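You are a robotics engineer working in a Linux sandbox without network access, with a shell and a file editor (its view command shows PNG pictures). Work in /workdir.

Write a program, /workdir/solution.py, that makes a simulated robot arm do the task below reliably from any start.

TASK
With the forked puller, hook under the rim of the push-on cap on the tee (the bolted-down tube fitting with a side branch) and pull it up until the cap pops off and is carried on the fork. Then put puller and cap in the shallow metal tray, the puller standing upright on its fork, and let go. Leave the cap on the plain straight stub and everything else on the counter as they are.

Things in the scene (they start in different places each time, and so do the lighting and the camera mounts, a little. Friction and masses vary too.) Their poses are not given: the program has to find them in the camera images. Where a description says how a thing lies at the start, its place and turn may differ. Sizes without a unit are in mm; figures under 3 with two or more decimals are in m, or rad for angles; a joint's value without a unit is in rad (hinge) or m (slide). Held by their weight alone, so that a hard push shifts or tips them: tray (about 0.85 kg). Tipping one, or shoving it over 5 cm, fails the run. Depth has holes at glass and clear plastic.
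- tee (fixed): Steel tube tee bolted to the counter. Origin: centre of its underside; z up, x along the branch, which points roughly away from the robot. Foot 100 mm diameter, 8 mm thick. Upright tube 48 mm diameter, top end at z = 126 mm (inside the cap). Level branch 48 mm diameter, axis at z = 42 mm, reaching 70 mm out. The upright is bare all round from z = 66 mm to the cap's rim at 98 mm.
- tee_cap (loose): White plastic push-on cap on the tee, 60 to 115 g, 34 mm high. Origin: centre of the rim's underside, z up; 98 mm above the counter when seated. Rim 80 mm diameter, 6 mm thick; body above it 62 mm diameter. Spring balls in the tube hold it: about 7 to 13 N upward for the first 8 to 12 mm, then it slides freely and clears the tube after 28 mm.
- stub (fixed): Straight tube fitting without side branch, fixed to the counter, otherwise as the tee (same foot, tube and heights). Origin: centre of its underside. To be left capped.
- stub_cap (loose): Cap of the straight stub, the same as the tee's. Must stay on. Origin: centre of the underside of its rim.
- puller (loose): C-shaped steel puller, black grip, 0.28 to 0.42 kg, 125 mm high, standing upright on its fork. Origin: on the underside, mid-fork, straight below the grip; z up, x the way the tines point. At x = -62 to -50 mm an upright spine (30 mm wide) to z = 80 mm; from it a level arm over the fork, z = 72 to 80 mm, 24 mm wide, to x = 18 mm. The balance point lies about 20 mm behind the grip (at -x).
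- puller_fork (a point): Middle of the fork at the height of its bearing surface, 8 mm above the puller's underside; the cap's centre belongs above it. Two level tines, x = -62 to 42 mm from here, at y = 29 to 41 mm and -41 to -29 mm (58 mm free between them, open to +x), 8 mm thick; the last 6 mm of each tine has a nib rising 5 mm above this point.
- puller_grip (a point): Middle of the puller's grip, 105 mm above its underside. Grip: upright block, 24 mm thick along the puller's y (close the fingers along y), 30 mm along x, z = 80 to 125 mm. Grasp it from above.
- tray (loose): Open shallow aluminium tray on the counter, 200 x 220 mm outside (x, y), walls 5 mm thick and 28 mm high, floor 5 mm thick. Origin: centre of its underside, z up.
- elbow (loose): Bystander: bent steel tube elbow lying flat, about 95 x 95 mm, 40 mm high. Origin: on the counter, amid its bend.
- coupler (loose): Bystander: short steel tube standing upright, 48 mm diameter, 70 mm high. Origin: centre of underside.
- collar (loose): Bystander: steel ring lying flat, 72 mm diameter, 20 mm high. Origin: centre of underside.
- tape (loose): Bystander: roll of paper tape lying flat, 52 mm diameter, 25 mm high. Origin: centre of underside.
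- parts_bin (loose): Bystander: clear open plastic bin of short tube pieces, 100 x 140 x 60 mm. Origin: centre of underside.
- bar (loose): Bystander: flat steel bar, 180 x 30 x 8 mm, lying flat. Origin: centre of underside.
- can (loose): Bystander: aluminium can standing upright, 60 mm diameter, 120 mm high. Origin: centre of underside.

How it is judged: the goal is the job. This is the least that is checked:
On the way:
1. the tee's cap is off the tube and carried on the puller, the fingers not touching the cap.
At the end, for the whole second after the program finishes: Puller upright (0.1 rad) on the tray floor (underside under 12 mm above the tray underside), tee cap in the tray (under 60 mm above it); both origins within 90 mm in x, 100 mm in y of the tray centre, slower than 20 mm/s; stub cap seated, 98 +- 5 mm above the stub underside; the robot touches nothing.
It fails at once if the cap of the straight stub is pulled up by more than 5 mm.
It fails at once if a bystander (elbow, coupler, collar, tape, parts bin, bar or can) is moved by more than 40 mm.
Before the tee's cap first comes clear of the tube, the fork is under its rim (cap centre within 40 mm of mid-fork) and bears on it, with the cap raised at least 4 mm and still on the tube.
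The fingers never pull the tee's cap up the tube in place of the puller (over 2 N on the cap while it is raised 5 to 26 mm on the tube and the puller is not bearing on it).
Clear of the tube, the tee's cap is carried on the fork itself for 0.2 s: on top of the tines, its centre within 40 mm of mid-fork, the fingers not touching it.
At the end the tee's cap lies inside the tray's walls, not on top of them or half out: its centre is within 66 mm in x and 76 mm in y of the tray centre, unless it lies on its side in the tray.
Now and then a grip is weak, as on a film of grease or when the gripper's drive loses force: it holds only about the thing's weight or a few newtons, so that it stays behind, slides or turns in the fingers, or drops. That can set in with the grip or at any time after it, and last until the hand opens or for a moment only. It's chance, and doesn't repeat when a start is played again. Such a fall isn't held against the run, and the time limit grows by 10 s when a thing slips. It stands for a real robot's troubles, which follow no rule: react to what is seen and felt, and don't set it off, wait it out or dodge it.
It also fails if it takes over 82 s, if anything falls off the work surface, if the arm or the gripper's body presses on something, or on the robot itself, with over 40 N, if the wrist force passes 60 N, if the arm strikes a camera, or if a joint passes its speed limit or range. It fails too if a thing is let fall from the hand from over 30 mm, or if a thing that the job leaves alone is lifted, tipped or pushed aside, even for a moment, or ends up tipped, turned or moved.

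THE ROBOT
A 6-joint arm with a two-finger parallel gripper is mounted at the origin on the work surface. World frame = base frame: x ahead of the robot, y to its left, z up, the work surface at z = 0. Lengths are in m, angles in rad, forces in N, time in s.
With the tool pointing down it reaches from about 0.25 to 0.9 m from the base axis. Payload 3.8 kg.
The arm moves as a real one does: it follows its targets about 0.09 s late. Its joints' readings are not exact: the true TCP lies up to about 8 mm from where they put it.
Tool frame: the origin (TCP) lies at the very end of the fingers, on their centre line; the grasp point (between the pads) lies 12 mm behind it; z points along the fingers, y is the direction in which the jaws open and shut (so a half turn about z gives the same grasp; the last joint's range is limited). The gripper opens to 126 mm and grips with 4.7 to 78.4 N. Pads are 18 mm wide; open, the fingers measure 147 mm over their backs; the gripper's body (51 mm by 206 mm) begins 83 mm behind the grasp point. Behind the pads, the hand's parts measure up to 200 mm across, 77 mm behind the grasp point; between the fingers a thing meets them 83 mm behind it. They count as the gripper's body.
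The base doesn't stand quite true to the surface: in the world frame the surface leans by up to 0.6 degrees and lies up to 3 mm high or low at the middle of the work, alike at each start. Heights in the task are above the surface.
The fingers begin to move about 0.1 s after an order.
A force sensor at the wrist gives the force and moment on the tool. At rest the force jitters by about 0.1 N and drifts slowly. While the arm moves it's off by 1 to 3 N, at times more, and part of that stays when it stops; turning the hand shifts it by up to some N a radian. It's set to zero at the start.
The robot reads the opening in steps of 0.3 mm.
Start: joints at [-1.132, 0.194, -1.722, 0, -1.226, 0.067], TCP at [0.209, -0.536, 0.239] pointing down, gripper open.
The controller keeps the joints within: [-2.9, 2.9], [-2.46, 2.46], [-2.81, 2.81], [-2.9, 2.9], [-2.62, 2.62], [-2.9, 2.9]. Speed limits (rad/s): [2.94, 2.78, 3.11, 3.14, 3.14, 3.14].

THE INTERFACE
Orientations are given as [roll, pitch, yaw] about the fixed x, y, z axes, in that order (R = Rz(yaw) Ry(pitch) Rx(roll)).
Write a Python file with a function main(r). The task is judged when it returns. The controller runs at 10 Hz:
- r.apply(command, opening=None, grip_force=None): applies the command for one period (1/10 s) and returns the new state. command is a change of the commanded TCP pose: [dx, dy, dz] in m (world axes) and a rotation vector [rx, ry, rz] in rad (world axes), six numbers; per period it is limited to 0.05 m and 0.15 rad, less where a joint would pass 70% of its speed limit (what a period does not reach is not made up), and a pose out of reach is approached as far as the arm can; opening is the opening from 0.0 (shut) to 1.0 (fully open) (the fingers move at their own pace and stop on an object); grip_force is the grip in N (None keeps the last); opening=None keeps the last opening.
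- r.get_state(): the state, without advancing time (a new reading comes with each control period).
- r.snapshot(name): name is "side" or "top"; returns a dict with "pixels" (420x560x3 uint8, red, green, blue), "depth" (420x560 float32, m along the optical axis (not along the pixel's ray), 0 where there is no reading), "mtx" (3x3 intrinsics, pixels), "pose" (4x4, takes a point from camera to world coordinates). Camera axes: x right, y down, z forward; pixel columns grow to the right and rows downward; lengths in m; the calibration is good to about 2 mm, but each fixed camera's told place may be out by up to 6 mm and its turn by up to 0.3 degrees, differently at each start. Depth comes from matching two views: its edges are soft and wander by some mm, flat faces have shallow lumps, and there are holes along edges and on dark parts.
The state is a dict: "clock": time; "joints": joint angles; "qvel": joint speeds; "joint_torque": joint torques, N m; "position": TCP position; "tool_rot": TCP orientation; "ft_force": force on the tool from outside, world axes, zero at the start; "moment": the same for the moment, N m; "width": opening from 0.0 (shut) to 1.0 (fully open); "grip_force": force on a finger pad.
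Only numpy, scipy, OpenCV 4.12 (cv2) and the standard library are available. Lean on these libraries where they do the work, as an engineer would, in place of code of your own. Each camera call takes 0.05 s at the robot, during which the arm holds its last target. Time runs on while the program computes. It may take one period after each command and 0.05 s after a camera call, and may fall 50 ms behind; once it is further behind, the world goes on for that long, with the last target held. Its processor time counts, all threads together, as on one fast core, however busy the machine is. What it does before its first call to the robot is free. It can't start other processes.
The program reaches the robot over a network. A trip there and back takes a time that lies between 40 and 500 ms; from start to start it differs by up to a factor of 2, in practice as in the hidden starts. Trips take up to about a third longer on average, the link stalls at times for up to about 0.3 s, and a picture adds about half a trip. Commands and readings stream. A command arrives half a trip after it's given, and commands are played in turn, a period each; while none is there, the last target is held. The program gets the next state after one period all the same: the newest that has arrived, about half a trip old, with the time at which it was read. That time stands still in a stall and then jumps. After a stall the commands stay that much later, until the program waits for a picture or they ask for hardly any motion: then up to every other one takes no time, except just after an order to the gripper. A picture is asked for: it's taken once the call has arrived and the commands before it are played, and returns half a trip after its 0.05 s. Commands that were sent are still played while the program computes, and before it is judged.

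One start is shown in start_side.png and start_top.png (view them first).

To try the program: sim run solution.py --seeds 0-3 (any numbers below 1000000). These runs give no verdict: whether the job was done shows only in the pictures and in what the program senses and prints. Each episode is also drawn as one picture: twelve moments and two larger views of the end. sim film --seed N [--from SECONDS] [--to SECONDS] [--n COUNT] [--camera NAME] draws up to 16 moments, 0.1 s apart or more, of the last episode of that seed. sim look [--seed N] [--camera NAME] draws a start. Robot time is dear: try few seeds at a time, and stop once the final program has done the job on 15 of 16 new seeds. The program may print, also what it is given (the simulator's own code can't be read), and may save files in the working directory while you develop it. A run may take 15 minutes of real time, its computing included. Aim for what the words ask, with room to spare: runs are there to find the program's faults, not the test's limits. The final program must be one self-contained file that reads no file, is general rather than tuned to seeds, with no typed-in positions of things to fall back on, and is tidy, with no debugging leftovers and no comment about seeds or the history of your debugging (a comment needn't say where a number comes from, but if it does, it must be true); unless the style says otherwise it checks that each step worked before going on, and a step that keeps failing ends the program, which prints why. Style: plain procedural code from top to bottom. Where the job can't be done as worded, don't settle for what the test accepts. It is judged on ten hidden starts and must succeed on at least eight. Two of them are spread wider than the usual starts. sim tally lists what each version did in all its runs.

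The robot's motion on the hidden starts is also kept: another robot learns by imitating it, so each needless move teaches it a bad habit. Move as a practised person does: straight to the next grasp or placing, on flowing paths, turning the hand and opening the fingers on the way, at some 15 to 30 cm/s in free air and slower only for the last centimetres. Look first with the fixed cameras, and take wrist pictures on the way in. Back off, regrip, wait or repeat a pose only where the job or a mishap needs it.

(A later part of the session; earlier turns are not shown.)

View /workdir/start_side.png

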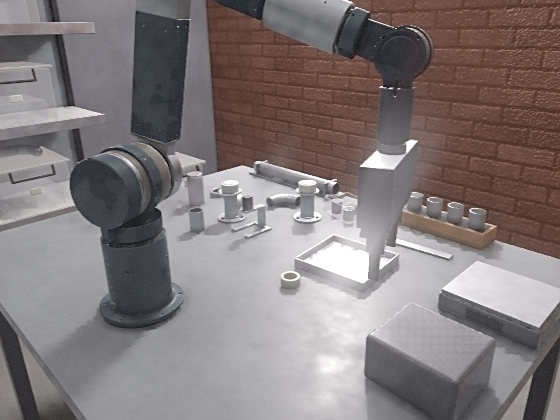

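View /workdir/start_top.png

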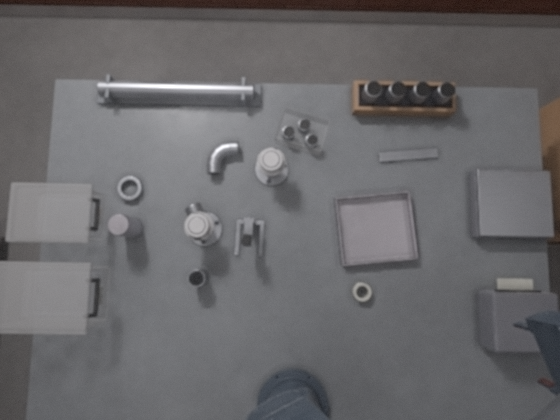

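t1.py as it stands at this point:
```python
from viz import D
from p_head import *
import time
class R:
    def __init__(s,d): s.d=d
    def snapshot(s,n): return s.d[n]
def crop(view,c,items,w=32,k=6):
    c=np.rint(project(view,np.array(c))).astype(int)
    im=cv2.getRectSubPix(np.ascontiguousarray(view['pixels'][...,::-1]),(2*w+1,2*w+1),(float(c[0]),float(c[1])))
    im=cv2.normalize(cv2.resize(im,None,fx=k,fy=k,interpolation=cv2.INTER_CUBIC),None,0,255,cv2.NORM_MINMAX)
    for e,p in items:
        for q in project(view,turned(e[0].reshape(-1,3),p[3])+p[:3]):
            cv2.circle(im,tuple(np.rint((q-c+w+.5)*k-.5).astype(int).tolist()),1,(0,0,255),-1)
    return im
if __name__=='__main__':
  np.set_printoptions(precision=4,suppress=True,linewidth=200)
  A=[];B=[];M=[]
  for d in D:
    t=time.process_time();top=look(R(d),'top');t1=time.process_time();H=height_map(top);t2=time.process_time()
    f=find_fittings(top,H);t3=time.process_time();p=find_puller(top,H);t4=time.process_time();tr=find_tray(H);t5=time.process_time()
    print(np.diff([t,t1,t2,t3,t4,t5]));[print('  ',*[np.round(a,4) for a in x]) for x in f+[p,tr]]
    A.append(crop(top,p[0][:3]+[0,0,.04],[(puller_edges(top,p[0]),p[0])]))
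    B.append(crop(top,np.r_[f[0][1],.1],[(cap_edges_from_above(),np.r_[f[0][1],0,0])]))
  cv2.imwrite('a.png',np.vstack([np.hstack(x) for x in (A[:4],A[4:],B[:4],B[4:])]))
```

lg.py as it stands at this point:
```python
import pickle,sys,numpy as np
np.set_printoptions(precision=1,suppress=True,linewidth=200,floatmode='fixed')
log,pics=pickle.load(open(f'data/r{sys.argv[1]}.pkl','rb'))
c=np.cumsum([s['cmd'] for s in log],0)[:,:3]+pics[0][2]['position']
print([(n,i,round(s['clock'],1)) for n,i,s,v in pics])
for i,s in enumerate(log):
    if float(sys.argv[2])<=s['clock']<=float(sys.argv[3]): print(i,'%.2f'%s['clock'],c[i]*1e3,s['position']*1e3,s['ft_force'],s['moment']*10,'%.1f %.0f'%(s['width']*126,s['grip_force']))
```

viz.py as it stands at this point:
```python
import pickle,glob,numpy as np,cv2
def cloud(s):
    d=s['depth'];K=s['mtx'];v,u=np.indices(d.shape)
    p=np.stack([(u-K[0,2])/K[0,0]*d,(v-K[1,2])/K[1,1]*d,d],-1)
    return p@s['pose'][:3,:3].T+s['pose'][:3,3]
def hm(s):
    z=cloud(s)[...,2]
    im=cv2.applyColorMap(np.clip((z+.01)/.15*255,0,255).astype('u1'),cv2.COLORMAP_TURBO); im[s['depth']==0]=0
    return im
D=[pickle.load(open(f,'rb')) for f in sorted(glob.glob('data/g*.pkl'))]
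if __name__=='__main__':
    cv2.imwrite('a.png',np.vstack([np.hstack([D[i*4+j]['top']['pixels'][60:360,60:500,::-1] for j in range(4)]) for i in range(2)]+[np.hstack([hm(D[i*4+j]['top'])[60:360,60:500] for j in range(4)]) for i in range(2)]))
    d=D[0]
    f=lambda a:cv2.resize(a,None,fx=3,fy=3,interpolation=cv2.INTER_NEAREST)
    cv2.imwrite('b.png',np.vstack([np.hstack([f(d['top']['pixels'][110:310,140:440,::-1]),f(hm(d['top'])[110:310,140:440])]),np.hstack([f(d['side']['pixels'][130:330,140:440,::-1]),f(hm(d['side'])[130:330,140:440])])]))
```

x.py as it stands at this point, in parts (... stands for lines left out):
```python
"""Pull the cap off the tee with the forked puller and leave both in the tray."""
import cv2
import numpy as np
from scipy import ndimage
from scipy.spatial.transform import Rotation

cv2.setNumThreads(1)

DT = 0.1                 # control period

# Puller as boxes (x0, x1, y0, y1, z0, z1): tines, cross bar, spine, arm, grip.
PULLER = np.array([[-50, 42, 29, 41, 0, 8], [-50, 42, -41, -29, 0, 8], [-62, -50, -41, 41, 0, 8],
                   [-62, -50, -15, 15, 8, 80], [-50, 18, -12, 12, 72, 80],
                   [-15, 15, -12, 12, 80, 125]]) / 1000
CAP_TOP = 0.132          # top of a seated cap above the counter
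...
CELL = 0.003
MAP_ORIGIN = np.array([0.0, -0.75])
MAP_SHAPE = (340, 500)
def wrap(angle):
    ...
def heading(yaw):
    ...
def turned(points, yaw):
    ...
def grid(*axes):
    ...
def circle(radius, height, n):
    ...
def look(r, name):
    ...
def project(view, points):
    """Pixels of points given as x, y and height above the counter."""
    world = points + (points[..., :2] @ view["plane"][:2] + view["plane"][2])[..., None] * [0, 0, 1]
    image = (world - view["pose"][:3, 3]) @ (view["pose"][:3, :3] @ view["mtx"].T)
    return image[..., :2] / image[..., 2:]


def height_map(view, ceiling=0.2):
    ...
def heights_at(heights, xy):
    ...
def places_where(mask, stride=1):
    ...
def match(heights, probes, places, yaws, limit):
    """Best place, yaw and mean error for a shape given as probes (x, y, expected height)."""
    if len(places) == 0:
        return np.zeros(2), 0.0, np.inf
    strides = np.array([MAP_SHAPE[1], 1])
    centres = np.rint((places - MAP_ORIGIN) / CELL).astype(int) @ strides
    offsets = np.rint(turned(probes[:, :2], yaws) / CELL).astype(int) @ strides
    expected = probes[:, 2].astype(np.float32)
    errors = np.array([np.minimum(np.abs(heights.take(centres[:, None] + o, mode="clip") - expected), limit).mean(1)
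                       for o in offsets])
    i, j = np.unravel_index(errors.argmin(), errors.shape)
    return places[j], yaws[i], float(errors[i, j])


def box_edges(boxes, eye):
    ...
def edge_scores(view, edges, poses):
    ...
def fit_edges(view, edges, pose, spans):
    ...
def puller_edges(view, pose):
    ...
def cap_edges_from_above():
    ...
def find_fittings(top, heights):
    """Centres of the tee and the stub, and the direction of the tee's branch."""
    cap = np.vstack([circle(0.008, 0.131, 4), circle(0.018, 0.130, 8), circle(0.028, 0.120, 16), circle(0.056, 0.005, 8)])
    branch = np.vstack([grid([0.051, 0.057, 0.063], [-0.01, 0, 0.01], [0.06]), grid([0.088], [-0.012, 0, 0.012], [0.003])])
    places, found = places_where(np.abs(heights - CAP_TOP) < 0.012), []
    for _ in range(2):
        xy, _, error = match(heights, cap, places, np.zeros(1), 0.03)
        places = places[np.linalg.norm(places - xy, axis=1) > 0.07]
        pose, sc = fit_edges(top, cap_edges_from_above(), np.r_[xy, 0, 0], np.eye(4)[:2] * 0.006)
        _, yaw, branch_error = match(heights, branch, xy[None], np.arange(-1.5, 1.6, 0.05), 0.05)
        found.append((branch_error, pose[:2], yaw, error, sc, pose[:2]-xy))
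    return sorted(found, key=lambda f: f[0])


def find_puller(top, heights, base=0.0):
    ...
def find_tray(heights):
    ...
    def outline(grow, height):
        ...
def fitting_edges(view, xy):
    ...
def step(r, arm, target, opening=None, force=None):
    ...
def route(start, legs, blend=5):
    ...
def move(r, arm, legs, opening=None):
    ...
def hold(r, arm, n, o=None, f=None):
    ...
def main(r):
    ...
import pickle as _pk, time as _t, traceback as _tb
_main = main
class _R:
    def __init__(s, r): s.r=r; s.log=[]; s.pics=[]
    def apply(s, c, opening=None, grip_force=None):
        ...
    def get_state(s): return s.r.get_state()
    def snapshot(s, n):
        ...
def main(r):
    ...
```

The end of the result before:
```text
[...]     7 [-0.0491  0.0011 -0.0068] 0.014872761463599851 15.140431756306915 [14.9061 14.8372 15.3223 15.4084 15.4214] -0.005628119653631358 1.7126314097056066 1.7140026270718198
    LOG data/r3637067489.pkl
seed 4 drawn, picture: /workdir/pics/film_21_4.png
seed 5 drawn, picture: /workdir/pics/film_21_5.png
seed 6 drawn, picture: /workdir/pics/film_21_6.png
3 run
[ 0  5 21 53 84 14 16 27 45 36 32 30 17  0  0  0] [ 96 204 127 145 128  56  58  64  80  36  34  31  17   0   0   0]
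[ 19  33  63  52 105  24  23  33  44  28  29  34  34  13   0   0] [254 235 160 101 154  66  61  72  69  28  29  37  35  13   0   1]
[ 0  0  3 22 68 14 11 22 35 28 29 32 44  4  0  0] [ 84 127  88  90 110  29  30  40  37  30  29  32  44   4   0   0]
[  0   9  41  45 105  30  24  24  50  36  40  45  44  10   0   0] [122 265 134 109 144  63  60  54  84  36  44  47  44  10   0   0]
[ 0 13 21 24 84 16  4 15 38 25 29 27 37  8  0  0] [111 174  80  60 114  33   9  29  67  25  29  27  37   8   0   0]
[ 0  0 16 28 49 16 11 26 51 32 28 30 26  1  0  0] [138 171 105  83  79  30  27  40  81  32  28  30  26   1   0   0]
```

```bash
cd /workdir; cat > t6.py <<'E'
from t1 import *
from scipy.spatial import KDTree
def branch(view,xy):
    c=view['cloud'];d=c[:,:2]-xy;r=np.linalg.norm(d,axis=1);m=r<.14;c,d,r=c[m],d[m],r[m]
    tall=d[(c[:,2]>.085)&(r>.056)]
    m=(r>.052)&(r<.072)&(np.abs(c[:,2]-.06)<.014)
    p=d[m]
    if len(tall)>10: p=p[KDTree(tall).query(p)[0]>.022]
    l=turned(p,-np.arange(-1.2,1.25,.1))
    n=((l[...,0]>0)&(np.abs(l[...,1])<.018)).sum(1)
    return int(n.max()),round(n.argmax()*.1-1.2,1)
for d in D:
    top=look(R(d),'top');side=look(R(d),'side');H=height_map(top)
    print([(branch(top,f[1]),branch(side,f[1])) for f in find_fittings(top,H)])
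E
python3 t6.py | sed 's/np.float64//g'; python3 lg.py 3497121077 19 22.5
```

```text
[((52, (-0.5)), (44, (-0.9))), ((6, (1.1)), (0, (-1.2)))]
[((74, (0.0)), (9, (-0.3))), ((0, (-1.2)), (1, (0.9)))]
[((73, (0.4)), (9, (0.1))), ((1, (-0.9)), (0, (-1.2)))]
[((67, (-0.4)), (36, (-0.5))), ((0, (-1.2)), (0, (-1.2)))]
[((66, (-0.3)), (11, (-0.1))), ((1, (-1.2)), (0, (-1.2)))]
[((76, (-0.4)), (13, (-0.3))), ((1, (-0.6)), (0, (-1.2)))]
[((57, (-0.1)), (24, (-0.1))), ((1, (1.0)), (0, (-1.2)))]
[((62, (-0.5)), (35, (-0.7))), ((0, (-1.2)), (0, (-1.2)))]
[('top', 0, 0.2), ('side', 0, 0.4), ('side', 76, 8.3), ('side', 144, 15.5), ('side', 183, 19.6), ('side', 216, 23.1), ('top', 232, 25.0)]
178 19.00 [ 489.0 -363.0  162.7] [ 491.0 -365.4  200.0] [-0.2  0.0 -3.8] [ 0.1 -0.7  0.0] 23.5 75
179 19.09 [ 489.0 -363.0  147.8] [ 490.0 -364.7  182.6] [ 0.0  0.3 -4.4] [ 0.4 -0.4  0.0] 23.5 75
180 19.20 [ 489.0 -363.0  137.9] [ 489.6 -364.5  163.7] [-0.3  0.2 -4.6] [ 0.2 -0.4  0.1] 23.5 75
181 19.30 [ 489.0 -363.0  133.5] [ 489.4 -364.3  148.8] [-0.5 -0.2 -4.6] [ 0.1 -0.7  0.4] 23.5 75
182 19.39 [ 489.0 -363.0  132.6] [ 488.8 -363.9  139.1] [-0.7  0.1 -5.0] [ 0.3 -0.6  0.2] 23.5 75
183 19.72 [ 489.0 -363.0  132.6] [ 489.3 -364.3  133.8] [-0.8  0.2 -3.8] [ 0.1 -0.6  0.1] 23.5 75
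184 19.82 [ 489.0 -363.0  132.6] [ 489.4 -364.3  133.8] [-0.7  0.3 -3.7] [ 0.2 -0.6  0.2] 23.5 75
185 19.92 [ 489.0 -363.0  130.6] [ 489.4 -364.3  133.8] [-0.9  0.4 -3.8] [ 0.1 -0.6  0.2] 23.5 75
186 20.02 [ 489.0 -363.0  128.6] [ 489.5 -364.4  133.7] [-0.8  0.3 -3.5] [ 0.1 -0.9  0.3] 23.5 75
187 20.12 [ 489.0 -363.0  126.6] [ 489.4 -364.4  132.7] [-0.8  0.6 -3.3] [ 0.1 -0.6 -0.0] 23.5 75
188 20.23 [ 489.0 -363.0  124.6] [ 489.1 -364.2  130.1] [-0.5  0.9 -3.4] [ 0.2 -0.5  0.1] 23.5 75
189 20.32 [ 489.0 -363.0  122.6] [ 489.0 -364.1  127.6] [-0.9  0.3 -3.8] [ 0.2 -0.7  0.2] 23.5 75
190 20.42 [ 489.0 -363.0  120.6] [ 489.0 -364.1  125.5] [-0.9  0.6 -3.7] [ 0.2 -0.7  0.0] 23.5 75
191 20.52 [ 489.0 -363.0  118.6] [ 489.0 -364.1  123.3] [-0.9  0.2 -3.7] [ 0.2 -0.7  0.1] 23.5 75
192 20.62 [ 489.0 -363.0  116.6] [ 489.0 -364.1  121.5] [-0.7 -0.1 -3.7] [ 0.1 -0.6  0.0] 23.5 75
193 20.72 [ 489.0 -363.0  114.6] [ 489.0 -364.1  119.5] [-0.9  0.2 -3.8] [ 0.2 -0.7  0.1] 23.5 75
194 20.82 [ 489.0 -363.0  112.6] [ 489.0 -364.1  117.5] [-0.7  0.4 -3.3] [ 0.1 -0.8  0.1] 23.5 75
195 20.93 [ 489.0 -363.0  110.6] [ 489.0 -364.1  115.4] [-0.9  0.2 -3.6] [ 0.3 -0.6  0.1] 23.5 75
196 21.02 [ 489.0 -363.0  108.6] [ 489.0 -364.1  113.5] [-0.7  0.5 -3.8] [ 0.1 -0.7  0.3] 23.5 75
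197 21.12 [ 489.0 -363.0  106.6] [ 489.0 -364.1  111.3] [-0.6  0.3 -3.7] [ 0.1 -0.7  0.1] 23.5 75
198 21.22 [ 489.0 -363.0  104.6] [ 489.0 -364.1  109.5] [-0.7  0.2 -3.6] [ 0.1 -0.7  0.1] 23.5 75
199 21.32 [ 489.0 -363.0  102.6] [ 489.3 -364.3  107.8] [0.3 1.3 5.2] [0.2 0.6 0.0] 23.5 75
200 21.43 [ 489.0 -363.0  102.6] [ 490.1 -364.8  106.9] [ 1.1  3.3 16.0] [ 3.0  4.3 -1.1] 23.5 75
201 21.52 [ 489.0 -363.0  102.6] [ 490.7 -365.2  106.3] [ 2.0  3.3 20.3] [ 2.5  4.3 -1.1] 23.5 75
202 21.62 [ 489.0 -363.0  102.6] [ 490.8 -365.2  106.2] [ 2.0  4.0 21.5] [ 3.9  4.7 -1.1] 23.5 75
203 21.73 [ 489.0 -363.0  102.6] [ 490.8 -365.2  106.2] [ 2.1  3.8 21.1] [ 4.3  4.0 -0.9] 23.5 75
204 21.82 [ 489.0 -363.0  102.6] [ 490.8 -365.3  106.2] [ 1.9  3.4 19.8] [ 3.3  4.5 -0.6] 23.5 75
205 21.93 [ 489.0 -363.0  102.6] [ 489.8 -364.6  104.8] [-1.0  0.6 -0.7] [0.4 0.5 0.1] 35.9 0
206 22.02 [ 489.0 -363.0  102.6] [ 489.0 -364.1  103.7] [-0.8  0.4  0.1] [0.1 0.1 0.1] 55.1 0
207 22.12 [ 489.0 -363.0  102.6] [ 488.9 -364.0  103.4] [-0.7  0.2 -0.2] [0.1 0.0 0.0] 67.8 0
208 22.23 [ 489.0 -363.0  104.2] [ 489.1 -363.6  103.4] [-0.8  0.6  0.0] [0.0 0.1 0.2] 69.2 0
209 22.32 [ 489.0 -363.0  110.9] [ 489.3 -363.4  103.4] [-0.7  0.1 -0.1] [0.2 0.1 0.0] 69.2 0
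210 22.42 [ 489.0 -363.0  124.2] [ 489.3 -363.4  103.4] [-0.6  0.4  0.0] [0.1 0.1 0.1] 69.2 0
```

```bash
cd /workdir; cat > solution.py <<'E'
"""Pull the cap off the tee with the forked puller and leave both in the tray.

The top camera finds the things, the side camera lines the fork up with the tube, and the
wrist sensor feels the fork seat, the cap pop and the puller touch down.  After a mishap the
arm clears the view, looks again and carries on from what it sees.

A pose is (x, y, height above the counter, yaw); the tool always points down.
A step of the job returns None when it worked, or else says what went wrong.
"""
import cv2
import numpy as np
from scipy import ndimage
from scipy.spatial import KDTree

cv2.setNumThreads(1)

DT = 0.1                  # control period
MAX_MISHAPS = 4
FULL_OPENING = 0.126
TRAVEL_SPEED = 0.28
CARRY_SPEED = 0.23
TURN_RATE = 1.2
WRIST_RANGE = 2.78        # usable range of the last joint
FIRM_GRIP = 75.0
LIGHT_GRIP = 15.0         # still holds the puller level, but lets it give way when set down
BUMP_FORCE = 25.0
SENSOR_LEVER = 0.3        # from the force sensor down to the fork

# The puller as boxes (x0, x1, y0, y1, z0, z1): two tines, cross bar, spine, arm, grip.
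PULLER = np.array([[-50, 42, 29, 41, 0, 8], [-50, 42, -41, -29, 0, 8], [-62, -50, -41, 41, 0, 8],
                   [-62, -50, -15, 15, 8, 80], [-50, 18, -12, 12, 72, 80],
                   [-15, 15, -12, 12, 80, 125]]) / 1000
GRIP_WIDTH = 0.024
PULLER_HOLD = 0.089       # fingertips above the underside of the held puller
CAP_HOLD = 0.013          # fingertips above the underside of a held cap
CAP_TOP = 0.132           # top of a seated cap
TRAY_FLOOR = 0.005

# Heights of the puller's underside at the tee.
HANGING = 0.063           # let go with the fork round the tube, it rests on the cap or the branch
FORK_LEVEL = 0.0765       # midway between the branch and the rim
POPPED_BY = 0.108         # the spring balls have let go by here
CAP_CLEAR = 0.135         # the cap is well clear of the tube
STANDOFF = 0.095          # from mid-fork to the tube when lining up
RUN_UP = 0.125            # where the straight approach begins

# The height map of the counter.
CELL = 0.003
MAP_ORIGIN = np.array([0.0, -0.75])
MAP_SHAPE = (340, 500)


# ------------------------------------------------------------------ geometry

def wrap(angle):
    return (angle + np.pi) % (2 * np.pi) - np.pi


def heading(yaw):
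    return np.array([np.cos(yaw), np.sin(yaw)])


def bearing(vector):
    return np.arctan2(vector[1], vector[0])


def distance(a, b):
    return np.linalg.norm(a[..., :2] - b[..., :2], axis=-1)


def raised(pose, rise):
    return pose + [0, 0, rise, 0]


def turned(points, yaw):
    """Points (n, 2 or 3) turned about z by each yaw; the result's shape is yaw.shape + points.shape."""
    c, s = np.cos(yaw)[..., None], np.sin(yaw)[..., None]
    x, y = points[:, 0], points[:, 1]
    z = [points[:, 2] + np.zeros_like(c)] if points.shape[1] == 3 else []
    return np.stack([c * x - s * y, s * x + c * y] + z, -1)


def grid(*axes):
    return np.stack(np.meshgrid(*axes, indexing="ij"), -1).reshape(-1, len(axes))


def circle(radius, height, count):
    return np.c_[radius * heading(np.arange(count) * 2 * np.pi / count).T, np.full(count, height)]


def footprint(margin, spacing=0.008):
    """Points that cover the puller's outline, grown by the margin."""
    return grid(np.arange(-0.062 - margin, 0.043 + margin, spacing), np.arange(-0.041 - margin, 0.042 + margin, spacing))


# ------------------------------------------------------------------ pictures

def look(r, name, plane=None):
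    """A picture with the counter's plane, the point cloud above it and the brightness gradient."""
    view = r.snapshot(name)
    depth, mtx, pose = view["depth"], view["mtx"], view["pose"]
    v, u = np.nonzero(depth > 0)
    rays = np.c_[(u - mtx[0, 2]) / mtx[0, 0], (v - mtx[1, 2]) / mtx[1, 1], np.ones(len(u))]
    cloud = (rays * depth[v, u, None]) @ pose[:3, :3].T + pose[:3, 3]
    if plane is None:
        flat = cloud[::17]
        flat = flat[(np.abs(flat - [0.48, 0, 0]) < [0.32, 0.5, 0.03]).all(1)]
        design, keep = np.c_[flat[:, :2], np.ones(len(flat))], np.ones(len(flat), bool)
        for tolerance in (0.012, 0.008, 0.005, 0.005):
            plane = np.linalg.lstsq(design[keep], flat[keep, 2], rcond=None)[0]
            keep = np.abs(flat[:, 2] - design @ plane) < tolerance
    cloud[:, 2] -= counter_z(plane, cloud)
    grey = cv2.GaussianBlur(view["pixels"].astype(np.float32).mean(2), (0, 0), 0.6)
    gradient = np.dstack([cv2.Scharr(grey, -1, 1, 0), cv2.Scharr(grey, -1, 0, 1)]) / 32
    return dict(view, cloud=cloud, plane=plane, gradient=gradient)


def counter_z(plane, points):
    return points[..., :2] @ plane[:2] + plane[2]


def project(view, points):
    """Pixels of points given as x, y and height above the counter."""
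    world = points + counter_z(view["plane"], points)[..., None] * [0, 0, 1]
    image = (world - view["pose"][:3, 3]) @ (view["pose"][:3, :3] @ view["mtx"].T)
    return image[..., :2] / image[..., 2:]


def count_points(view, centre, radius, low, high):
    """Number of depth readings inside an upright cylinder."""
    cloud = view["cloud"]
    return int((distance(cloud[(cloud[:, 2] > low) & (cloud[:, 2] < high)], centre) < radius).sum())


# ------------------------------------------------------------------ height map

def cells_of(xy):
    cells = np.clip(np.rint((xy - MAP_ORIGIN) / CELL).astype(int), 0, np.array(MAP_SHAPE) - 1)
    return cells[..., 0], cells[..., 1]


def height_map(view):
    """Heights above the counter, without the arm; an unseen cell takes its nearest neighbour's."""
    cloud = view["cloud"][view["cloud"][:, 2] < 0.21]
    heights = np.full(MAP_SHAPE, -np.inf, np.float32)
    np.maximum.at(heights, cells_of(cloud[:, :2]), cloud[:, 2].astype(np.float32))
    nearest = ndimage.distance_transform_edt(np.isinf(heights), return_distances=False, return_indices=True)
    return cv2.medianBlur(np.maximum(heights[tuple(nearest)], -0.01), 3)


def without_puller(heights, puller):
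    heights = heights.copy()
    heights[cells_of(turned(footprint(0.018, CELL / 2), puller[3]) + puller[:2])] = 0
    return heights


def places_where(mask, stride=1):
    """Positions of the masked map cells that the arm can reach."""
    xy = np.argwhere(mask[::stride, ::stride]) * stride * CELL + MAP_ORIGIN
    reach = np.linalg.norm(xy, axis=1)
    return xy[(reach > 0.26) & (reach < 0.88)]


def match(heights, probes, places, yaws, limit):
    """Best place, yaw and mean error for a shape given as probes (x, y, expected height)."""
    if len(places) == 0:
        return np.zeros(2), 0.0, np.inf
    centres = np.ravel_multi_index(cells_of(places), MAP_SHAPE)[:, None]
    offsets = np.rint(turned(probes[:, :2], yaws) / CELL).astype(int) @ [MAP_SHAPE[1], 1]
    expected = probes[:, 2].astype(np.float32)
    errors = np.array([np.minimum(np.abs(heights.take(centres + offset, mode="clip") - expected), limit).mean(1)
                       for offset in offsets])
    i, j = np.unravel_index(errors.argmin(), errors.shape)
    return places[j], yaws[i], errors[i, j]


# ------------------------------------------------------------------ edge fitting
# An edge model is a pair (points, tangents), in runs of four points that share one contrast.

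def puller_edges(view, pose):
    """The edges of the puller that the camera can see."""
    eye = turned((view["pose"][:3, 3] - pose[:3])[None], -pose[3])[0]
    points, tangents = [], []
    for box in PULLER.reshape(-1, 3, 2):
        for axis in range(3):
            count = 4 * max(1, round(np.ptp(box[axis]) / 0.016))
            along = box[axis, 0] + np.ptp(box[axis]) * (np.arange(count) + 0.5) / count
            for corner in grid(*np.delete(box, axis, 0)):
                points.append(np.insert(np.tile(corner, (count, 1)), axis, along, 1))
                tangents.append(np.tile(np.eye(3)[axis], (count, 1)))
    points, tangents = np.vstack(points), np.vstack(tangents)
    p, low, high = points[:, None], PULLER[:, 0::2], PULLER[:, 1::2]
    t0, t1 = (low + 1e-4 - p) / (eye - p), (high - 1e-4 - p) / (eye - p)
    hidden = (np.maximum(np.minimum(t0, t1).max(2), 0) < np.maximum(t0, t1).min(2)).any(1)
    seam = ((p > low - 1e-5) & (p < high + 1e-5)).all(2).sum(1) > 1
    keep = np.repeat((hidden | seam).reshape(-1, 4).sum(1) <= 1, 4)
    return points[keep], tangents[keep]


def round_edges(points):
    """Edge model of points that lie on level circles about the z axis."""
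    tangents = np.cross([0, 0, 1], points)
    return points, tangents / np.linalg.norm(tangents, axis=1, keepdims=True)


def fitting_outline():
    """Edges of a capped fitting seen from the side, looking along +x."""
    flanks = np.vstack([grid([0], [-0.024, 0.024], np.linspace(0.014, 0.088, 16)),
                        grid([0], [-0.040, 0.040], np.linspace(0.098, 0.104, 4)),
                        grid([0], [-0.031, 0.031], np.linspace(0.110, 0.130, 8))])
    arc = np.c_[heading(np.linspace(-1.4, 1.4, 16)).T, np.ones(16)]
    points, tangents = round_edges(np.vstack([arc * [0.031, 0.031, CAP_TOP], arc * [-0.04, 0.04, 0.098]]))
    return np.vstack([flanks, points]), np.vstack([np.tile([0, 0, 1], (len(flanks), 1)), tangents])


def edge_scores(view, edges, poses):
    """How well the model lies on the picture's edges, for each of the poses."""
    points, tangents = edges
    middle = poses.mean(0)
    starts, ends = (project(view, turned(p, middle[3]) + middle[:3]) for p in (points, points + 0.001 * tangents))
    normals = (ends - starts)[:, ::-1] * [1, -1] / np.maximum(distance(ends, starts), 0.2)[:, None]
    pixels = project(view, turned(points, poses[:, 3]) + poses[:, None, :3]).astype(np.float32)
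    across = (cv2.remap(view["gradient"], pixels, None, cv2.INTER_LINEAR) * normals.astype(np.float32)).sum(2)
    return np.sqrt(np.abs(across.reshape(len(poses), -1, 4).mean(2)) + 1).mean(1)


def fit_edges(view, edges, pose, spans):
    """Refine a pose by ever finer grid searches; each span is the half range of one freedom."""
    for scale, count in ((1, 21 if len(spans) < 3 else 9), (0.25, 5), (0.06, 5)):
        poses = pose + grid(*[np.linspace(-scale, scale, count)] * len(spans)) @ np.array(spans)
        pose = poses[edge_scores(view, edges, poses).argmax()]
    return pose


def across_sight(view, xy):
    """Level direction square to the camera's line of sight."""
    return heading(bearing(xy - view["pose"][:2, 3]) + np.pi / 2)


def fit_from_side(side, edges, pose):
    """Refine a pose in the two directions that the side camera sees well."""
    return fit_edges(side, edges, pose, [np.r_[0.02 * across_sight(side, pose[:2]), 0, 0], [0, 0, 0.01, 0]])


# ------------------------------------------------------------------ finding things

def branch_size(top, centre):
    """Depth readings at branch height in the fullest direction, leaving out the flanks of tall neighbours."""
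    near = top["cloud"][distance(top["cloud"], centre) < 0.14]
    radius = distance(near, centre)
    points = near[(radius > 0.052) & (radius < 0.072) & (np.abs(near[:, 2] - 0.06) < 0.014), :2]
    tall = near[(radius > 0.056) & (near[:, 2] > 0.085), :2]
    if len(tall) > 10 and len(points):
        points = points[KDTree(tall).query(points)[0] > 0.022]
    local = turned(points - centre, np.linspace(-1.5, 1.5, 31))
    return ((local[..., 0] > 0) & (np.abs(local[..., 1]) < 0.018)).sum(1).max()


def find_fittings(top, heights):
    """Centres of the tee and the stub, or None."""
    probes = np.vstack([circle(0.008, 0.131, 4), circle(0.018, 0.130, 8), circle(0.028, 0.120, 16),
                        circle(0.056, 0.005, 8)])
    edges = round_edges(np.vstack([circle(0.031, CAP_TOP, 48), circle(0.040, 0.104, 48)]))
    places, centres = places_where(np.abs(heights - CAP_TOP) < 0.012), []
    for _ in range(2):
        xy, _, error = match(heights, probes, places, np.zeros(1), 0.03)
        if error > 0.014:
            return None
        places = places[distance(places, xy) > 0.07]
        centres.append(fit_edges(top, edges, np.r_[xy, 0, 0], np.eye(4)[:2] * 0.007)[:2])
    sizes = [branch_size(top, centre) for centre in centres]
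    if max(sizes) < 1.5 * min(sizes) + 8:
        return None
    return centres if sizes[0] > sizes[1] else centres[::-1]


def find_puller(top, heights, base=0.0, within=True):
    """Pose of the puller standing upright at the height base inside the mask within, or None."""
    probes = np.vstack([grid([-0.006, 0, 0.006], [-0.002, 0.002], [base + 0.116]),
                        grid([-0.054, -0.046, -0.038, -0.03], [-0.003, 0.003], [base + 0.077]),
                        grid([-0.062, -0.054, -0.046], [-0.033, 0.033], [0.005]), [[-0.085, 0, 0.003]]])
    places = places_where((np.abs(heights - base - 0.118) < 0.015) & within)
    xy, yaw, error = match(heights, probes, places, np.arange(-np.pi, np.pi, 0.08), 0.03)
    if error > 0.01:
        return None
    pose = np.r_[xy, base, yaw]
    return fit_edges(top, puller_edges(top, pose), pose, np.eye(4)[[0, 1, 3]] * [0.009, 0.009, 0, 0.2])


def tray_outline(grow, height):
    x, y, spread = 0.0975 + grow, 0.1075 + grow, np.linspace(-0.8, 0.8, 5)
    return np.c_[np.vstack([grid([-x, x], y * spread), grid(x * spread, [-y, y])]), np.full(20, height)]


def find_tray(heights):
    """Pose of the tray's floor, from the low ridge that its walls make in the height map, or None."""
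    probes = np.vstack([tray_outline(0, 0.015), tray_outline(-0.025, TRAY_FLOOR)[::2], tray_outline(0.022, 0)[::2]])
    smooth = cv2.GaussianBlur(heights, (0, 0), 1.2)
    floor = (ndimage.maximum_filter(smooth, 35) < 0.016) & (ndimage.uniform_filter(smooth, 35) > 0.001)
    xy, yaw, _ = match(smooth, probes, places_where(floor, 3), np.arange(-np.pi / 2, np.pi / 2, 0.1), 0.012)
    steps = np.arange(-4, 5) * CELL
    xy, yaw, error = match(smooth, probes, xy + grid(steps, steps), yaw + np.linspace(-0.1, 0.1, 11), 0.012)
    return np.r_[xy, TRAY_FLOOR, yaw] if error < 0.005 else None


def find_loose_cap(heights, changed):
    """Pose of a cap lying flat where the counter has changed, or None."""
    probes = np.vstack([circle(0.012, 0.039, 6), circle(0.024, 0.037, 12), circle(0.052, 0.005, 8)])
    xy, _, error = match(heights, probes, places_where(changed), np.zeros(1), 0.02)
    return np.r_[xy, 0, 0] if error < 0.012 else None


def in_tray(scene, xy, margin):
    local = turned((xy[:2] - scene["tray"][:2])[None], -scene["tray"][3])[0]
    return (np.abs(local) < np.array([0.095, 0.105]) - margin).all()


def first_look(r):
    """Everything the job needs to know about the counter, or None if a thing can't be found."""
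    top, side = look(r, "top"), look(r, "side")
    heights = height_map(top)
    fittings, puller, tray = find_fittings(top, heights), find_puller(top, heights), find_tray(heights)
    for name, found in (("tee and the stub", fittings), ("puller", puller), ("tray", tray)):
        if found is None:
            print("Can't make out the", name)
            return None
    tee, stub = fittings
    sight = bearing(tee - side["pose"][:2, 3])
    fixed = without_puller(heights, puller)
    return {"tee": tee, "stub": stub, "tray": tray, "puller": puller, "cap_is": "on tee", "cap": None,
            "fixed": fixed, "obstacles": fixed, "sight": sight, "pulls": 0,
            "tee_from_side": fit_from_side(side, fitting_outline(), np.r_[tee, 0, sight]),
            "top_plane": top["plane"], "side_plane": side["plane"]}


def look_again(r, scene):
    """Find the puller and the cap after a mishap."""
    top = look(r, "top", scene["top_plane"])
    heights = height_map(top)
    changed = heights > ndimage.maximum_filter(scene["fixed"], 3) + 0.012
    puller = find_puller(top, heights, HANGING, changed)
    if puller is None or distance(puller, scene["tee"]) > 0.05:
        puller = find_puller(top, heights, 0.0, changed)
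    if puller is None:
        return "the puller is not standing upright anywhere in view"
    if in_tray(scene, puller, 0.03):
        puller[2] = TRAY_FLOOR
    scene["puller"] = puller
    scene["obstacles"] = np.maximum(scene["fixed"], without_puller(heights, puller))

    if np.median(heights[cells_of(circle(0.03, 0, 24)[:, :2] + scene["tee"])]) > 0.105:
        scene["cap_is"] = "on tee"
        return None
    cap = find_loose_cap(heights, changed)
    if cap is None:
        return "the cap is not lying flat anywhere in view"
    cap[2] = TRAY_FLOOR if in_tray(scene, cap, 0.03) else 0
    scene["cap"], scene["cap_is"] = cap, "on fork" if distance(cap, puller) < 0.025 else "loose"
    return None


# ------------------------------------------------------------------ moving

def hand_pose(arm):
    """The pose of the fingertips as last read."""
    position = arm["state"]["position"]
    return np.r_[position[:2], position[2] - counter_z(arm["plane"], position), arm["target"][3]]


def step(r, arm, target, opening=None, force=None):
    """Command one period's move to the target pose."""
    change = target - arm["target"]
    rise = change[2] + change[:2] @ arm["plane"][:2]
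    state = r.apply(np.r_[change[:2], rise, 0, 0, change[3]], None if opening is None else opening / FULL_OPENING, force)
    arm.update(target=target, velocity=change / DT, fresh=state["clock"] > arm["state"]["clock"], state=state)
    return state


def finger_gap(arm):
    return arm["state"]["width"] * FULL_OPENING


def route(arm, legs):
    """One target per period along legs (pose, speed), with eased ends and rounded corners."""
    window = np.hanning(7)[1:-1]
    lead = len(window) // 2 * DT
    times, poses = [-2 * lead, 0.0], [arm["target"] - arm["velocity"] * lead, arm["target"] + arm["velocity"] * lead]
    for pose, speed in legs:
        change = pose - poses[-1]
        times.append(times[-1] + max(np.linalg.norm(change[:3]) / speed, abs(change[3]) / TURN_RATE, 1e-3))
        poses.append(pose)
    clock = np.arange(DT - 2 * lead, times[-1] + 2 * lead + DT, DT)
    return np.stack([np.convolve(np.interp(clock, times, column), window / window.sum(), "valid")
                     for column in np.array(poses).T], 1)


def check_hand(r, arm):
    """Stop if the held thing is gone or the hand has run into something."""
    if arm["held"] and finger_gap(arm) < arm["held"] / 2:
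        arm["held"] = 0.0
        return "the load slipped out of the fingers"
    if np.linalg.norm(arm["state"]["ft_force"]) > BUMP_FORCE:
        step(r, arm, hand_pose(arm))
        arm["velocity"] = np.zeros(4)
        return "the hand ran into something"
    return None


def move(r, arm, legs, opening=None):
    for target in route(arm, legs):
        step(r, arm, target, opening)
        if trouble := check_hand(r, arm):
            return trouble
    arm["velocity"] = np.zeros(4)
    return None


def wrist_angle(xy, yaw):
    """The last joint's angle for a tool yaw at a place; the arm's plane passes 39 mm beside the base axis."""
    return bearing(xy) + 0.039 / np.linalg.norm(xy[:2]) - yaw


def reachable_yaw(xy, yaw):
    """The nearest tool yaw that the wrist has range for."""
    angle = wrist_angle(xy, yaw)
    return yaw + angle - np.clip(angle, -WRIST_RANGE, WRIST_RANGE)


def carry_legs(arm, scene, goal, sag=0.0):
    """Legs that take the held puller straight to above the goal, arching over what is in the way."""
    start = arm["target"]
    shares = np.linspace(0, 1, 40)
    poses = start + shares[:, None] * (goal - start)
    swept = turned(footprint(0.02), poses[:, 3] - arm["twist"]) + poses[:, None, :2]
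    tops = scene["obstacles"][cells_of(swept)].max(1)
    tops = np.minimum(tops + np.minimum(tops, 0.03), np.maximum(tops, CAP_TOP))    # thin walls read too low
    lowest = np.minimum(FORK_LEVEL, 0.052 + 0.5 * distance(start, goal) * np.minimum(shares, 1 - shares))
    poses[:, 2] = np.maximum(tops + 0.02, lowest) + PULLER_HOLD + sag
    poses[0, 2] = max(poses[0, 2], start[2] + 0.2 * arm["velocity"][2])
    poses[-1, 2] = max(poses[-1, 2], goal[2])
    corners = [0]
    while (i := corners[-1]) < len(poses) - 1:
        slopes = (poses[i + 1:, 2] - poses[i, 2]) / (shares[i + 1:] - shares[i])
        corners.append(i + 1 + np.flatnonzero(slopes > slopes.max() - 1e-6)[-1])
    return [(poses[0], 0.15)] + [(poses[i], CARRY_SPEED) for i in corners[1:]]


def open_fingers(r, arm, opening):
    """Open at the place where the hand really is, which also takes off any pressure."""
    target = hand_pose(arm)
    arm["held"] = 0.0
    for _ in range(15):
        step(r, arm, target, opening)
        if finger_gap(arm) > opening - 0.015:
            break
    arm["velocity"] = np.zeros(4)


def close_fingers(r, arm, narrowest, widest, force):
    for _ in range(20):
        if step(r, arm, arm["target"], 0.0, force)["grip_force"] > 0.8 * force or finger_gap(arm) < 0.005:
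            break
    if not narrowest < finger_gap(arm) < widest:
        open_fingers(r, arm, widest + 0.04)
        return "the fingers missed their hold"
    arm["held"] = finger_gap(arm)
    return None


def reach(r, arm, pose, opening):
    """Come in over everything on the counter and straight down to the pose."""
    start = arm["target"]
    above = np.r_[pose[:2], max(0.17, pose[2] + 0.075), pose[3]]
    legs = [(np.r_[start[:2], above[2], start[3]], 0.2)] if start[2] < above[2] else []
    return move(r, arm, legs + [(above, TRAVEL_SPEED), (pose, 0.16)], opening)


def set_down(r, arm, legs, rest):
    """Follow the legs, lower the load until it touches near the hand pose rest, and let go."""
    opening = min(arm["held"] + 0.042, FULL_OPENING)
    legs = legs + [(raised(rest, 0.03), 0.15), (raised(rest, 0.008), 0.06), (raised(rest, -0.008), 0.02)]
    lifts = []
    for target in route(arm, legs):
        low = distance(target, rest) < 0.01 and target[2] < rest[2] + 0.03
        lifts.append(step(r, arm, target, force=LIGHT_GRIP if low else None)["ft_force"][2])
        if low and lifts[-1] > np.median(lifts[-15:]) + 3.0:
            break
        if trouble := check_hand(r, arm):
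            return trouble
    open_fingers(r, arm, opening)
    return None


def clear_view(r, arm):
    """Take the empty hand out from under the top camera."""
    start = arm["target"]
    xy = 0.33 * heading(0.9 if start[1] > 0.1 else -0.9)
    height = max(start[2], 0.24)
    return move(r, arm, [(np.r_[start[:2], max(start[2], min(start[2] + 0.09, height), 0.17), start[3]], 0.2),
                         (np.r_[xy, height, reachable_yaw(xy, start[3])], TRAVEL_SPEED)])


# ------------------------------------------------------------------ the job

def plan_turns(arm, scene):
    """Tool yaws for grasping the puller and for hooking the cap.

    The fork goes in along the side camera's line of sight, where that camera best shows how it
    lines up, or as near to it as neighbours and the wrist's range allow.
    """
    puller, tee = scene["puller"], scene["tee"]
    lane = footprint(0.02) - [RUN_UP, 0]
    travel = distance(arm["target"], puller) / TRAVEL_SPEED
    options = []
    for skew in np.linspace(-1.6, 1.6, 65):
        approach = scene["sight"] + skew
        blocked = (scene["obstacles"][cells_of(turned(lane[lane[:, 0] < -0.075], approach) + tee)] > 0.028).sum()
        for grasp in puller[3] + np.pi * np.arange(-2, 3):
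            for hook in grasp + wrap(approach - puller[3]) + 2 * np.pi * np.arange(-1, 2):
                if max(abs(wrist_angle(puller, grasp)), abs(wrist_angle(tee, hook)),
                       abs(wrist_angle(tee - RUN_UP * heading(approach), hook))) < WRIST_RANGE:
                    seconds = max(abs(grasp - arm["target"][3]) / TURN_RATE, travel) + abs(hook - grasp) / TURN_RATE
                    options.append((seconds + 6 * abs(skew) + 20 * (blocked > 0) + blocked, grasp, hook))
    return min(options)[1:]


def nearest_grasp(arm, pose):
    """Of the tool yaws that grasp a thing alike, the one that takes least turning."""
    yaws = [yaw for yaw in pose[3] + np.pi * np.arange(-3, 4) if abs(wrist_angle(pose, yaw)) < WRIST_RANGE - 0.5]
    return min(yaws, key=lambda yaw: abs(yaw - arm["target"][3]))


def take_puller(r, arm, puller, yaw):
    arm["twist"] = yaw - puller[3]
    return (reach(r, arm, np.r_[puller[:2], puller[2] + PULLER_HOLD, yaw], GRIP_WIDTH + 0.045)
            or close_fingers(r, arm, GRIP_WIDTH - 0.003, GRIP_WIDTH + 0.003, FIRM_GRIP))


def fork_direction(arm):
    return heading(arm["target"][3] - arm["twist"])


def back_out(r, arm, scene):
    """Draw the fork straight back if it is under the rim of either fitting."""
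    ahead = fork_direction(arm)
    for centre in (scene["tee"], scene["stub"]):
        offset = centre - arm["target"][:2]
        if distance(centre, arm["target"]) < STANDOFF - 0.005 and offset @ ahead > -0.04:
            height = max(arm["target"][2], PULLER_HOLD + 0.014)
            goal = np.r_[arm["target"][:2] - (STANDOFF + 0.01 - offset @ ahead) * ahead, height, arm["target"][3]]
            return move(r, arm, [(np.r_[arm["target"][:2], goal[2:]], 0.06), (goal, 0.08)])
    return None


def bring_to_tee(r, arm, scene, yaw):
    """Carry the puller to just before the tee, fork towards the tube."""
    ahead = heading(yaw - arm["twist"])
    run_up, standoff = (np.r_[scene["tee"] - gap * ahead, FORK_LEVEL + PULLER_HOLD, yaw] for gap in (RUN_UP, STANDOFF))
    return move(r, arm, carry_legs(arm, scene, run_up) + [(run_up, 0.15), (standoff, 0.1)])


def sideways_error(r, arm, scene):
    """How far the fork must go to its left to be in line with the tube, as the side camera shows it."""
    step(r, arm, arm["target"])
    side = look(r, "side", scene["side_plane"])
    step(r, arm, arm["target"])
    tee = scene["tee_from_side"]
    expected = np.r_[hand_pose(arm)[:2], FORK_LEVEL + tee[2], arm["target"][3] - arm["twist"]]
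    seen = fit_from_side(side, puller_edges(side, expected), expected)
    error = (tee[:2] - scene["tee"]) - (seen[:2] - arm["target"][:2])
    return error @ heading(expected[3] + np.pi / 2)


def slide_in(r, arm, scene, sideways):
    """Slide the fork round the tube until its spine touches the rim, giving way sideways to the tube."""
    ahead = fork_direction(arm)
    left = np.array([-ahead[1], ahead[0]])
    free = arm["state"]["moment"]
    snags = 0
    for count in range(120):
        depth = (hand_pose(arm)[:2] - scene["tee"]) @ ahead
        aim = (arm["target"][:2] - scene["tee"]) @ ahead
        moment = arm["state"]["moment"] - free
        push, nudge = moment[:2] @ left / SENSOR_LEVER, moment[:2] @ ahead / SENSOR_LEVER
        forward = DT * np.interp(aim, [-0.075, -0.06, -0.02, -0.006], [0.07, 0.045, 0.045, 0.014]) * min(1, (count + 1) / 3)
        shift = np.clip(sideways, -0.003, 0.003)
        sideways -= shift
        if not arm["fresh"]:
            forward = 0.0
        elif depth > -0.018 and push > max(0.8, 1.2 * abs(nudge)):
            return None
        elif push > 1.5:
            snags += 1
            forward = max(min(0.0, depth - aim), -0.004)
            shift = 0.0015 * np.sign(nudge if depth > -0.03 else moment[2])
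        elif abs(nudge) > 1.2:
            shift = 0.0008 * np.sign(nudge)
        if snags > 14 or depth > 0.045:
            break
        step(r, arm, arm["target"] + np.r_[forward * ahead + shift * left, 0, 0])
        if trouble := check_hand(r, arm):
            return trouble
    arm["velocity"] = np.zeros(4)
    return "the fork did not seat round the tube"


def pull(r, arm, scene):
    """Ease off the rim to centre the cap and pull up.  Returns False if the grip gives way first."""
    seat = hand_pose(arm)[:2] - 0.007 * fork_direction(arm)
    unloaded = arm["state"]["ft_force"][2]
    scene["pulls"] += 1
    peak, popped, speed = 0.0, False, 0.0
    while arm["target"][2] - PULLER_HOLD < CAP_CLEAR:
        height = hand_pose(arm)[2] - PULLER_HOLD
        load = unloaded - arm["state"]["ft_force"][2]
        peak = max(peak, load)
        popped = popped or (peak > 4.5 and load < 2.5)
        overdue = height > POPPED_BY and not popped and load < 6.5
        # A cap that was tugged before may already be past the spring balls, so then no pop is required.
        if (overdue and scene["pulls"] == 1) or check_hand(r, arm):
            arm["velocity"] = np.zeros(4)
            return False
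        speed = min(speed + 0.025, 0.12 if popped or overdue else 0.03)
        ease = np.clip(0.6 * (seat - arm["target"][:2]), -0.005, 0.005)
        step(r, arm, arm["target"] + np.r_[ease, speed * DT, 0])
    return True


def regrip_on_tee(r, arm):
    """Hang the slipping puller on the tee, take it afresh and bring the fork back to its level."""
    hanging = np.r_[arm["target"][:2], HANGING + PULLER_HOLD, arm["target"][3]]
    if arm["held"]:
        set_down(r, arm, [], hanging)
    open_fingers(r, arm, GRIP_WIDTH + 0.045)
    return (move(r, arm, [(hanging, 0.12)])
            or close_fingers(r, arm, GRIP_WIDTH - 0.003, GRIP_WIDTH + 0.003, FIRM_GRIP))


def level_fork(r, arm):
    """From hanging on the tee, lift the fork to its level and a little back from the rim."""
    pose = np.r_[arm["target"][:2] - 0.006 * fork_direction(arm), FORK_LEVEL + PULLER_HOLD, arm["target"][3]]
    trouble = move(r, arm, [(pose, 0.05)])
    for _ in range(3):
        step(r, arm, arm["target"])
    return trouble


def pull_off_cap(r, arm, scene):
    """Take the puller, hook it under the tee's cap and pull the cap clear of the tube."""
    puller = scene["puller"]
    if puller[2] == HANGING:
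        trouble = (take_puller(r, arm, puller, nearest_grasp(arm, puller)) or level_fork(r, arm)
                   or slide_in(r, arm, scene, 0.0))
    else:
        grasp_yaw, hook_yaw = plan_turns(arm, scene)
        trouble = (take_puller(r, arm, puller, grasp_yaw) or back_out(r, arm, scene)
                   or bring_to_tee(r, arm, scene, hook_yaw) or slide_in(r, arm, scene, sideways_error(r, arm, scene)))
    if trouble or pull(r, arm, scene):
        return trouble
    print("The grip gave way in the pull; taking the puller afresh")
    trouble = regrip_on_tee(r, arm) or level_fork(r, arm) or slide_in(r, arm, scene, 0.0)
    return trouble or (None if pull(r, arm, scene) else "the grip gave way in the pull again")


def put_puller(r, arm, scene, place, yaw):
    """Stand the held puller with the middle of its outline on the place, and lift the hand away."""
    yaw = reachable_yaw(place, yaw)
    rest = np.r_[place[:2] + 0.01 * heading(yaw - arm["twist"]), place[2] + PULLER_HOLD, yaw]
    return set_down(r, arm, carry_legs(arm, scene, rest), rest)


def put_in_tray(r, arm, scene):
    """Stand the puller with the cap on its fork in the tray, and see that both are there."""
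    tray = scene["tray"]
    if trouble := put_puller(r, arm, scene, tray, arm["target"][3]) or move(r, arm, [(raised(arm["target"], 0.075), 0.2)]):
        return trouble
    side = look(r, "side", scene["side_plane"])
    if count_points(side, tray, 0.05, 0.1, 0.14) < 30:
        return "the puller is not seen upright in the tray"
    if count_points(side, arm["target"], 0.035, 0.03, 0.055) < 55:
        return "the cap is not seen on the fork"
    return None


def put_puller_aside(r, arm, scene):
    """Stand a badly held puller on the nearest free patch of counter."""
    if (trouble := back_out(r, arm, scene)) and not arm["held"]:
        return trouble
    clearance = ndimage.distance_transform_edt(cv2.GaussianBlur(scene["obstacles"], (0, 0), 1.2) < 0.009) * CELL
    places = places_where(clearance > 0.1, 2)
    places = places[(places[:, 0] > 0.3) & (places[:, 0] < 0.7) & (np.abs(places[:, 1]) < 0.4)]
    place = min(places, key=lambda xy: distance(xy, arm["target"]), default=scene["tray"][:2])
    return put_puller(r, arm, scene, np.r_[place, 0], arm["target"][3])


def gather(r, arm, scene):
    """Put a cap that came off the fork and the puller into the tray, one on each side."""
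    tray, cap, puller = scene["tray"], scene["cap"], scene["puller"]
    sides = [tray + np.r_[0.05 * sign * heading(tray[3] + np.pi / 2), 0, 0] for sign in (1, -1)]
    cap_side, puller_side = sorted(sides, key=lambda side: distance(side, cap) if cap[2] else -distance(side, puller))
    if distance(cap, cap_side) > 0.02 and distance(puller, cap_side) > 0.09:
        jaws = grid([-0.015, 0, 0.015], [-0.07, -0.06, -0.05, 0.05, 0.06, 0.07])
        yaws = np.linspace(-np.pi / 2, np.pi / 2, 24)
        others = scene["obstacles"].copy()
        others[cells_of(turned(footprint(0.005, CELL / 2), puller[3]) + puller[:2])] = 0.125
        yaw = yaws[others[cells_of(turned(jaws, yaws) + cap[:2])].sum(1).argmin()]
        hold = np.r_[cap[:2], cap[2] + CAP_HOLD, nearest_grasp(arm, np.r_[cap[:3], yaw])]
        if trouble := reach(r, arm, hold, 0.11) or close_fingers(r, arm, 0.055, 0.085, 40.0):
            return trouble
        rest = np.r_[cap_side[:2], TRAY_FLOOR + CAP_HOLD, nearest_grasp(arm, cap_side + [0, 0, 0, np.pi / 2])]
        legs = [(np.r_[pose[:2], 0.175, pose[3]], CARRY_SPEED) for pose in (hold, rest)]
        return set_down(r, arm, legs, rest)
    return (take_puller(r, arm, puller, nearest_grasp(arm, puller)) or back_out(r, arm, scene)
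            or put_puller(r, arm, scene, puller_side, nearest_grasp(arm, tray)))


def main(r):
    scene = first_look(r) or first_look(r)
    if scene is None:
        print("Stopped: the scene was not recognised")
        return
    arm = {"state": r.get_state(), "plane": (scene["top_plane"] + scene["side_plane"]) / 2,
           "velocity": np.zeros(4), "held": 0.0, "twist": 0.0, "fresh": True}
    arm["target"] = np.r_[0, 0, 0, arm["state"]["tool_rot"][2]]
    arm["target"] = hand_pose(arm)

    for _ in range(MAX_MISHAPS + 1):
        if scene["cap_is"] == "loose":
            trouble = gather(r, arm, scene)
        else:
            if scene["cap_is"] == "on tee":
                trouble = pull_off_cap(r, arm, scene)
            else:
                trouble = take_puller(r, arm, scene["puller"], nearest_grasp(arm, scene["puller"])) or back_out(r, arm, scene)
            trouble = trouble or put_in_tray(r, arm, scene)
            if not trouble:
                print("Done: puller and cap are in the tray")
                return

        if trouble:
            print("Mishap:", trouble)
        if 0 < arm["held"] < 2 * GRIP_WIDTH:
            put_puller_aside(r, arm, scene)
        if arm["held"]:
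            print("Stopped: can't put the load down")
            return
        if trouble := clear_view(r, arm) or look_again(r, scene):
            print("Stopped:", trouble)
            return
        if scene["cap_is"] != "on tee" and in_tray(scene, scene["cap"], 0.032) and in_tray(scene, scene["puller"], 0.04):
            print("Done: puller and cap are in the tray")
            return
    print("Stopped: too many mishaps")
E
cat > t7.py <<'E'
from viz import D
from solution import *
import time
np.set_printoptions(precision=3,suppress=True,linewidth=200)
class R:
    def __init__(s,d): s.d=d
    def snapshot(s,n): return s.d[n]
for d in D:
    t=time.process_time();s=first_look(R(d));t1=time.process_time()
    arm=dict(target=np.array([.209,-.536,.239,-1.2]))
    g,h=plan_turns(arm,s)
    print(s['tee'],s['puller'],s['tray'],np.array([g,h,wrap(h-g+s['puller'][3]-s['sight']),t1-t,time.process_time()-t1]))
E
python3 t7.py; cat solution.py dbg.py > x.py; sim run x.py --seeds 8-13
```

```text
[ 0.604 -0.076] [0.454 0.053 0.    0.712] [ 0.432 -0.321  0.005  0.109] [-2.429 -2.461  0.     0.51   0.04 ]
[0.569 0.315] [0.575 0.049 0.    0.992] [ 0.447 -0.273  0.005 -0.131] [0.992 0.892 0.    0.408 0.06 ]
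[0.469 0.189] [ 0.497  0.038  0.    -0.718] [ 0.573 -0.213  0.005  0.029] [-0.718  0.897  0.     0.411  0.051]
[ 0.528 -0.077] [0.468 0.115 0.    2.599] [ 0.564 -0.312  0.005  0.289] [-0.542 -2.428  0.     0.367  0.062]
[0.55  0.289] [ 0.492 -0.055  0.     1.184] [ 0.435 -0.339  0.005  0.269] [1.184 0.891 0.    0.416 0.049]
[0.568 0.246] [ 0.439  0.11   0.    -0.94 ] [ 0.489 -0.363  0.005  0.069] [-0.94   0.859  0.     0.392  0.061]
[0.63 0.09] [ 0.446 -0.02   0.    -1.644] [ 0.567 -0.291  0.005 -0.211] [-1.644  0.747  0.     0.414  0.049]
[0.625 0.018] [0.488 0.126 0.    0.898] [ 0.621 -0.201  0.005  0.149] [-2.243 -2.426  0.     0.408  0.066]
seed 8: ran (46.33 s, 0.61 s of it while the program computed)
  peaks (forces smoothed over 0.04 s; joint_speed as a share of its limit): {'wrist_N': 30.83, 'joint_speed': 0.51}
  printed:
    Mishap: the load slipped out of the fingers
    Mishap: the cap is not seen on the fork
    Mishap: the fingers missed their hold
    Mishap: the fingers missed their hold
    Stopped: too many mishaps
    LOG data/r3916773341.pkl
seed 9: ran (48.02 s, 0.65 s of it while the program computed)
  peaks (forces smoothed over 0.04 s; joint_speed as a share of its limit): {'wrist_N': 31.03, 'joint_speed': 0.32}
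  printed:
    Mishap: the cap is not seen on the fork
    Mishap: the fingers missed their hold
    Mishap: the fingers missed their hold
    Mishap: the fingers missed their hold
    Stopped: too many mishaps
    LOG data/r3910755155.pkl
seed 10: ran (17.43 s, 0.14 s of it while the program computed)
  peaks (forces smoothed over 0.04 s; joint_speed as a share of its limit): {'wrist_N': 31.93, 'joint_speed': 0.38}
  printed:
    Done: puller and cap are in the tray
    LOG data/r3881631800.pkl
seed 11: ran (49.88 s, 0.57 s of it while the program computed)
  peaks (forces smoothed over 0.04 s; joint_speed as a share of its limit): {'wrist_N': 26.2, 'joint_speed': 0.51}
  printed:
    Mishap: the cap is not seen on the fork
    Mishap: the fingers missed their hold
    Mishap: the fingers missed their hold
    Mishap: the fingers missed their hold
    Stopped: too many mishaps
    LOG data/r3913725618.pkl
seed 12: ran (21.02 s, 0.23 s of it while the program computed)
  peaks (forces smoothed over 0.04 s; joint_speed as a share of its limit): {'wrist_N': 32.96, 'joint_speed': 0.34}
  printed:
    Mishap: the cap is not seen on the fork
    Done: puller and cap are in the tray
    LOG data/r3902730247.pkl
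seed 13: ran (25.87 s, 0.21 s of it while the program computed)
  peaks (forces smoothed over 0.04 s; joint_speed as a share of its limit): {'wrist_N': 28.74, 'joint_speed': 0.33}
  printed:
    Mishap: the load slipped out of the fingers
    Done: puller and cap are in the tray
    LOG data/r3939155301.pkl
seed 8 drawn, picture: /workdir/pics/film_27_8.png
seed 9 drawn, picture: /workdir/pics/film_27_9.png
seed 10 drawn, picture: /workdir/pics/film_27_10.png
seed 11 drawn, picture: /workdir/pics/film_27_11.png
seed 12 drawn, picture: /workdir/pics/film_27_12.png
seed 13 drawn, picture: /workdir/pics/film_27_13.png
6 run
```

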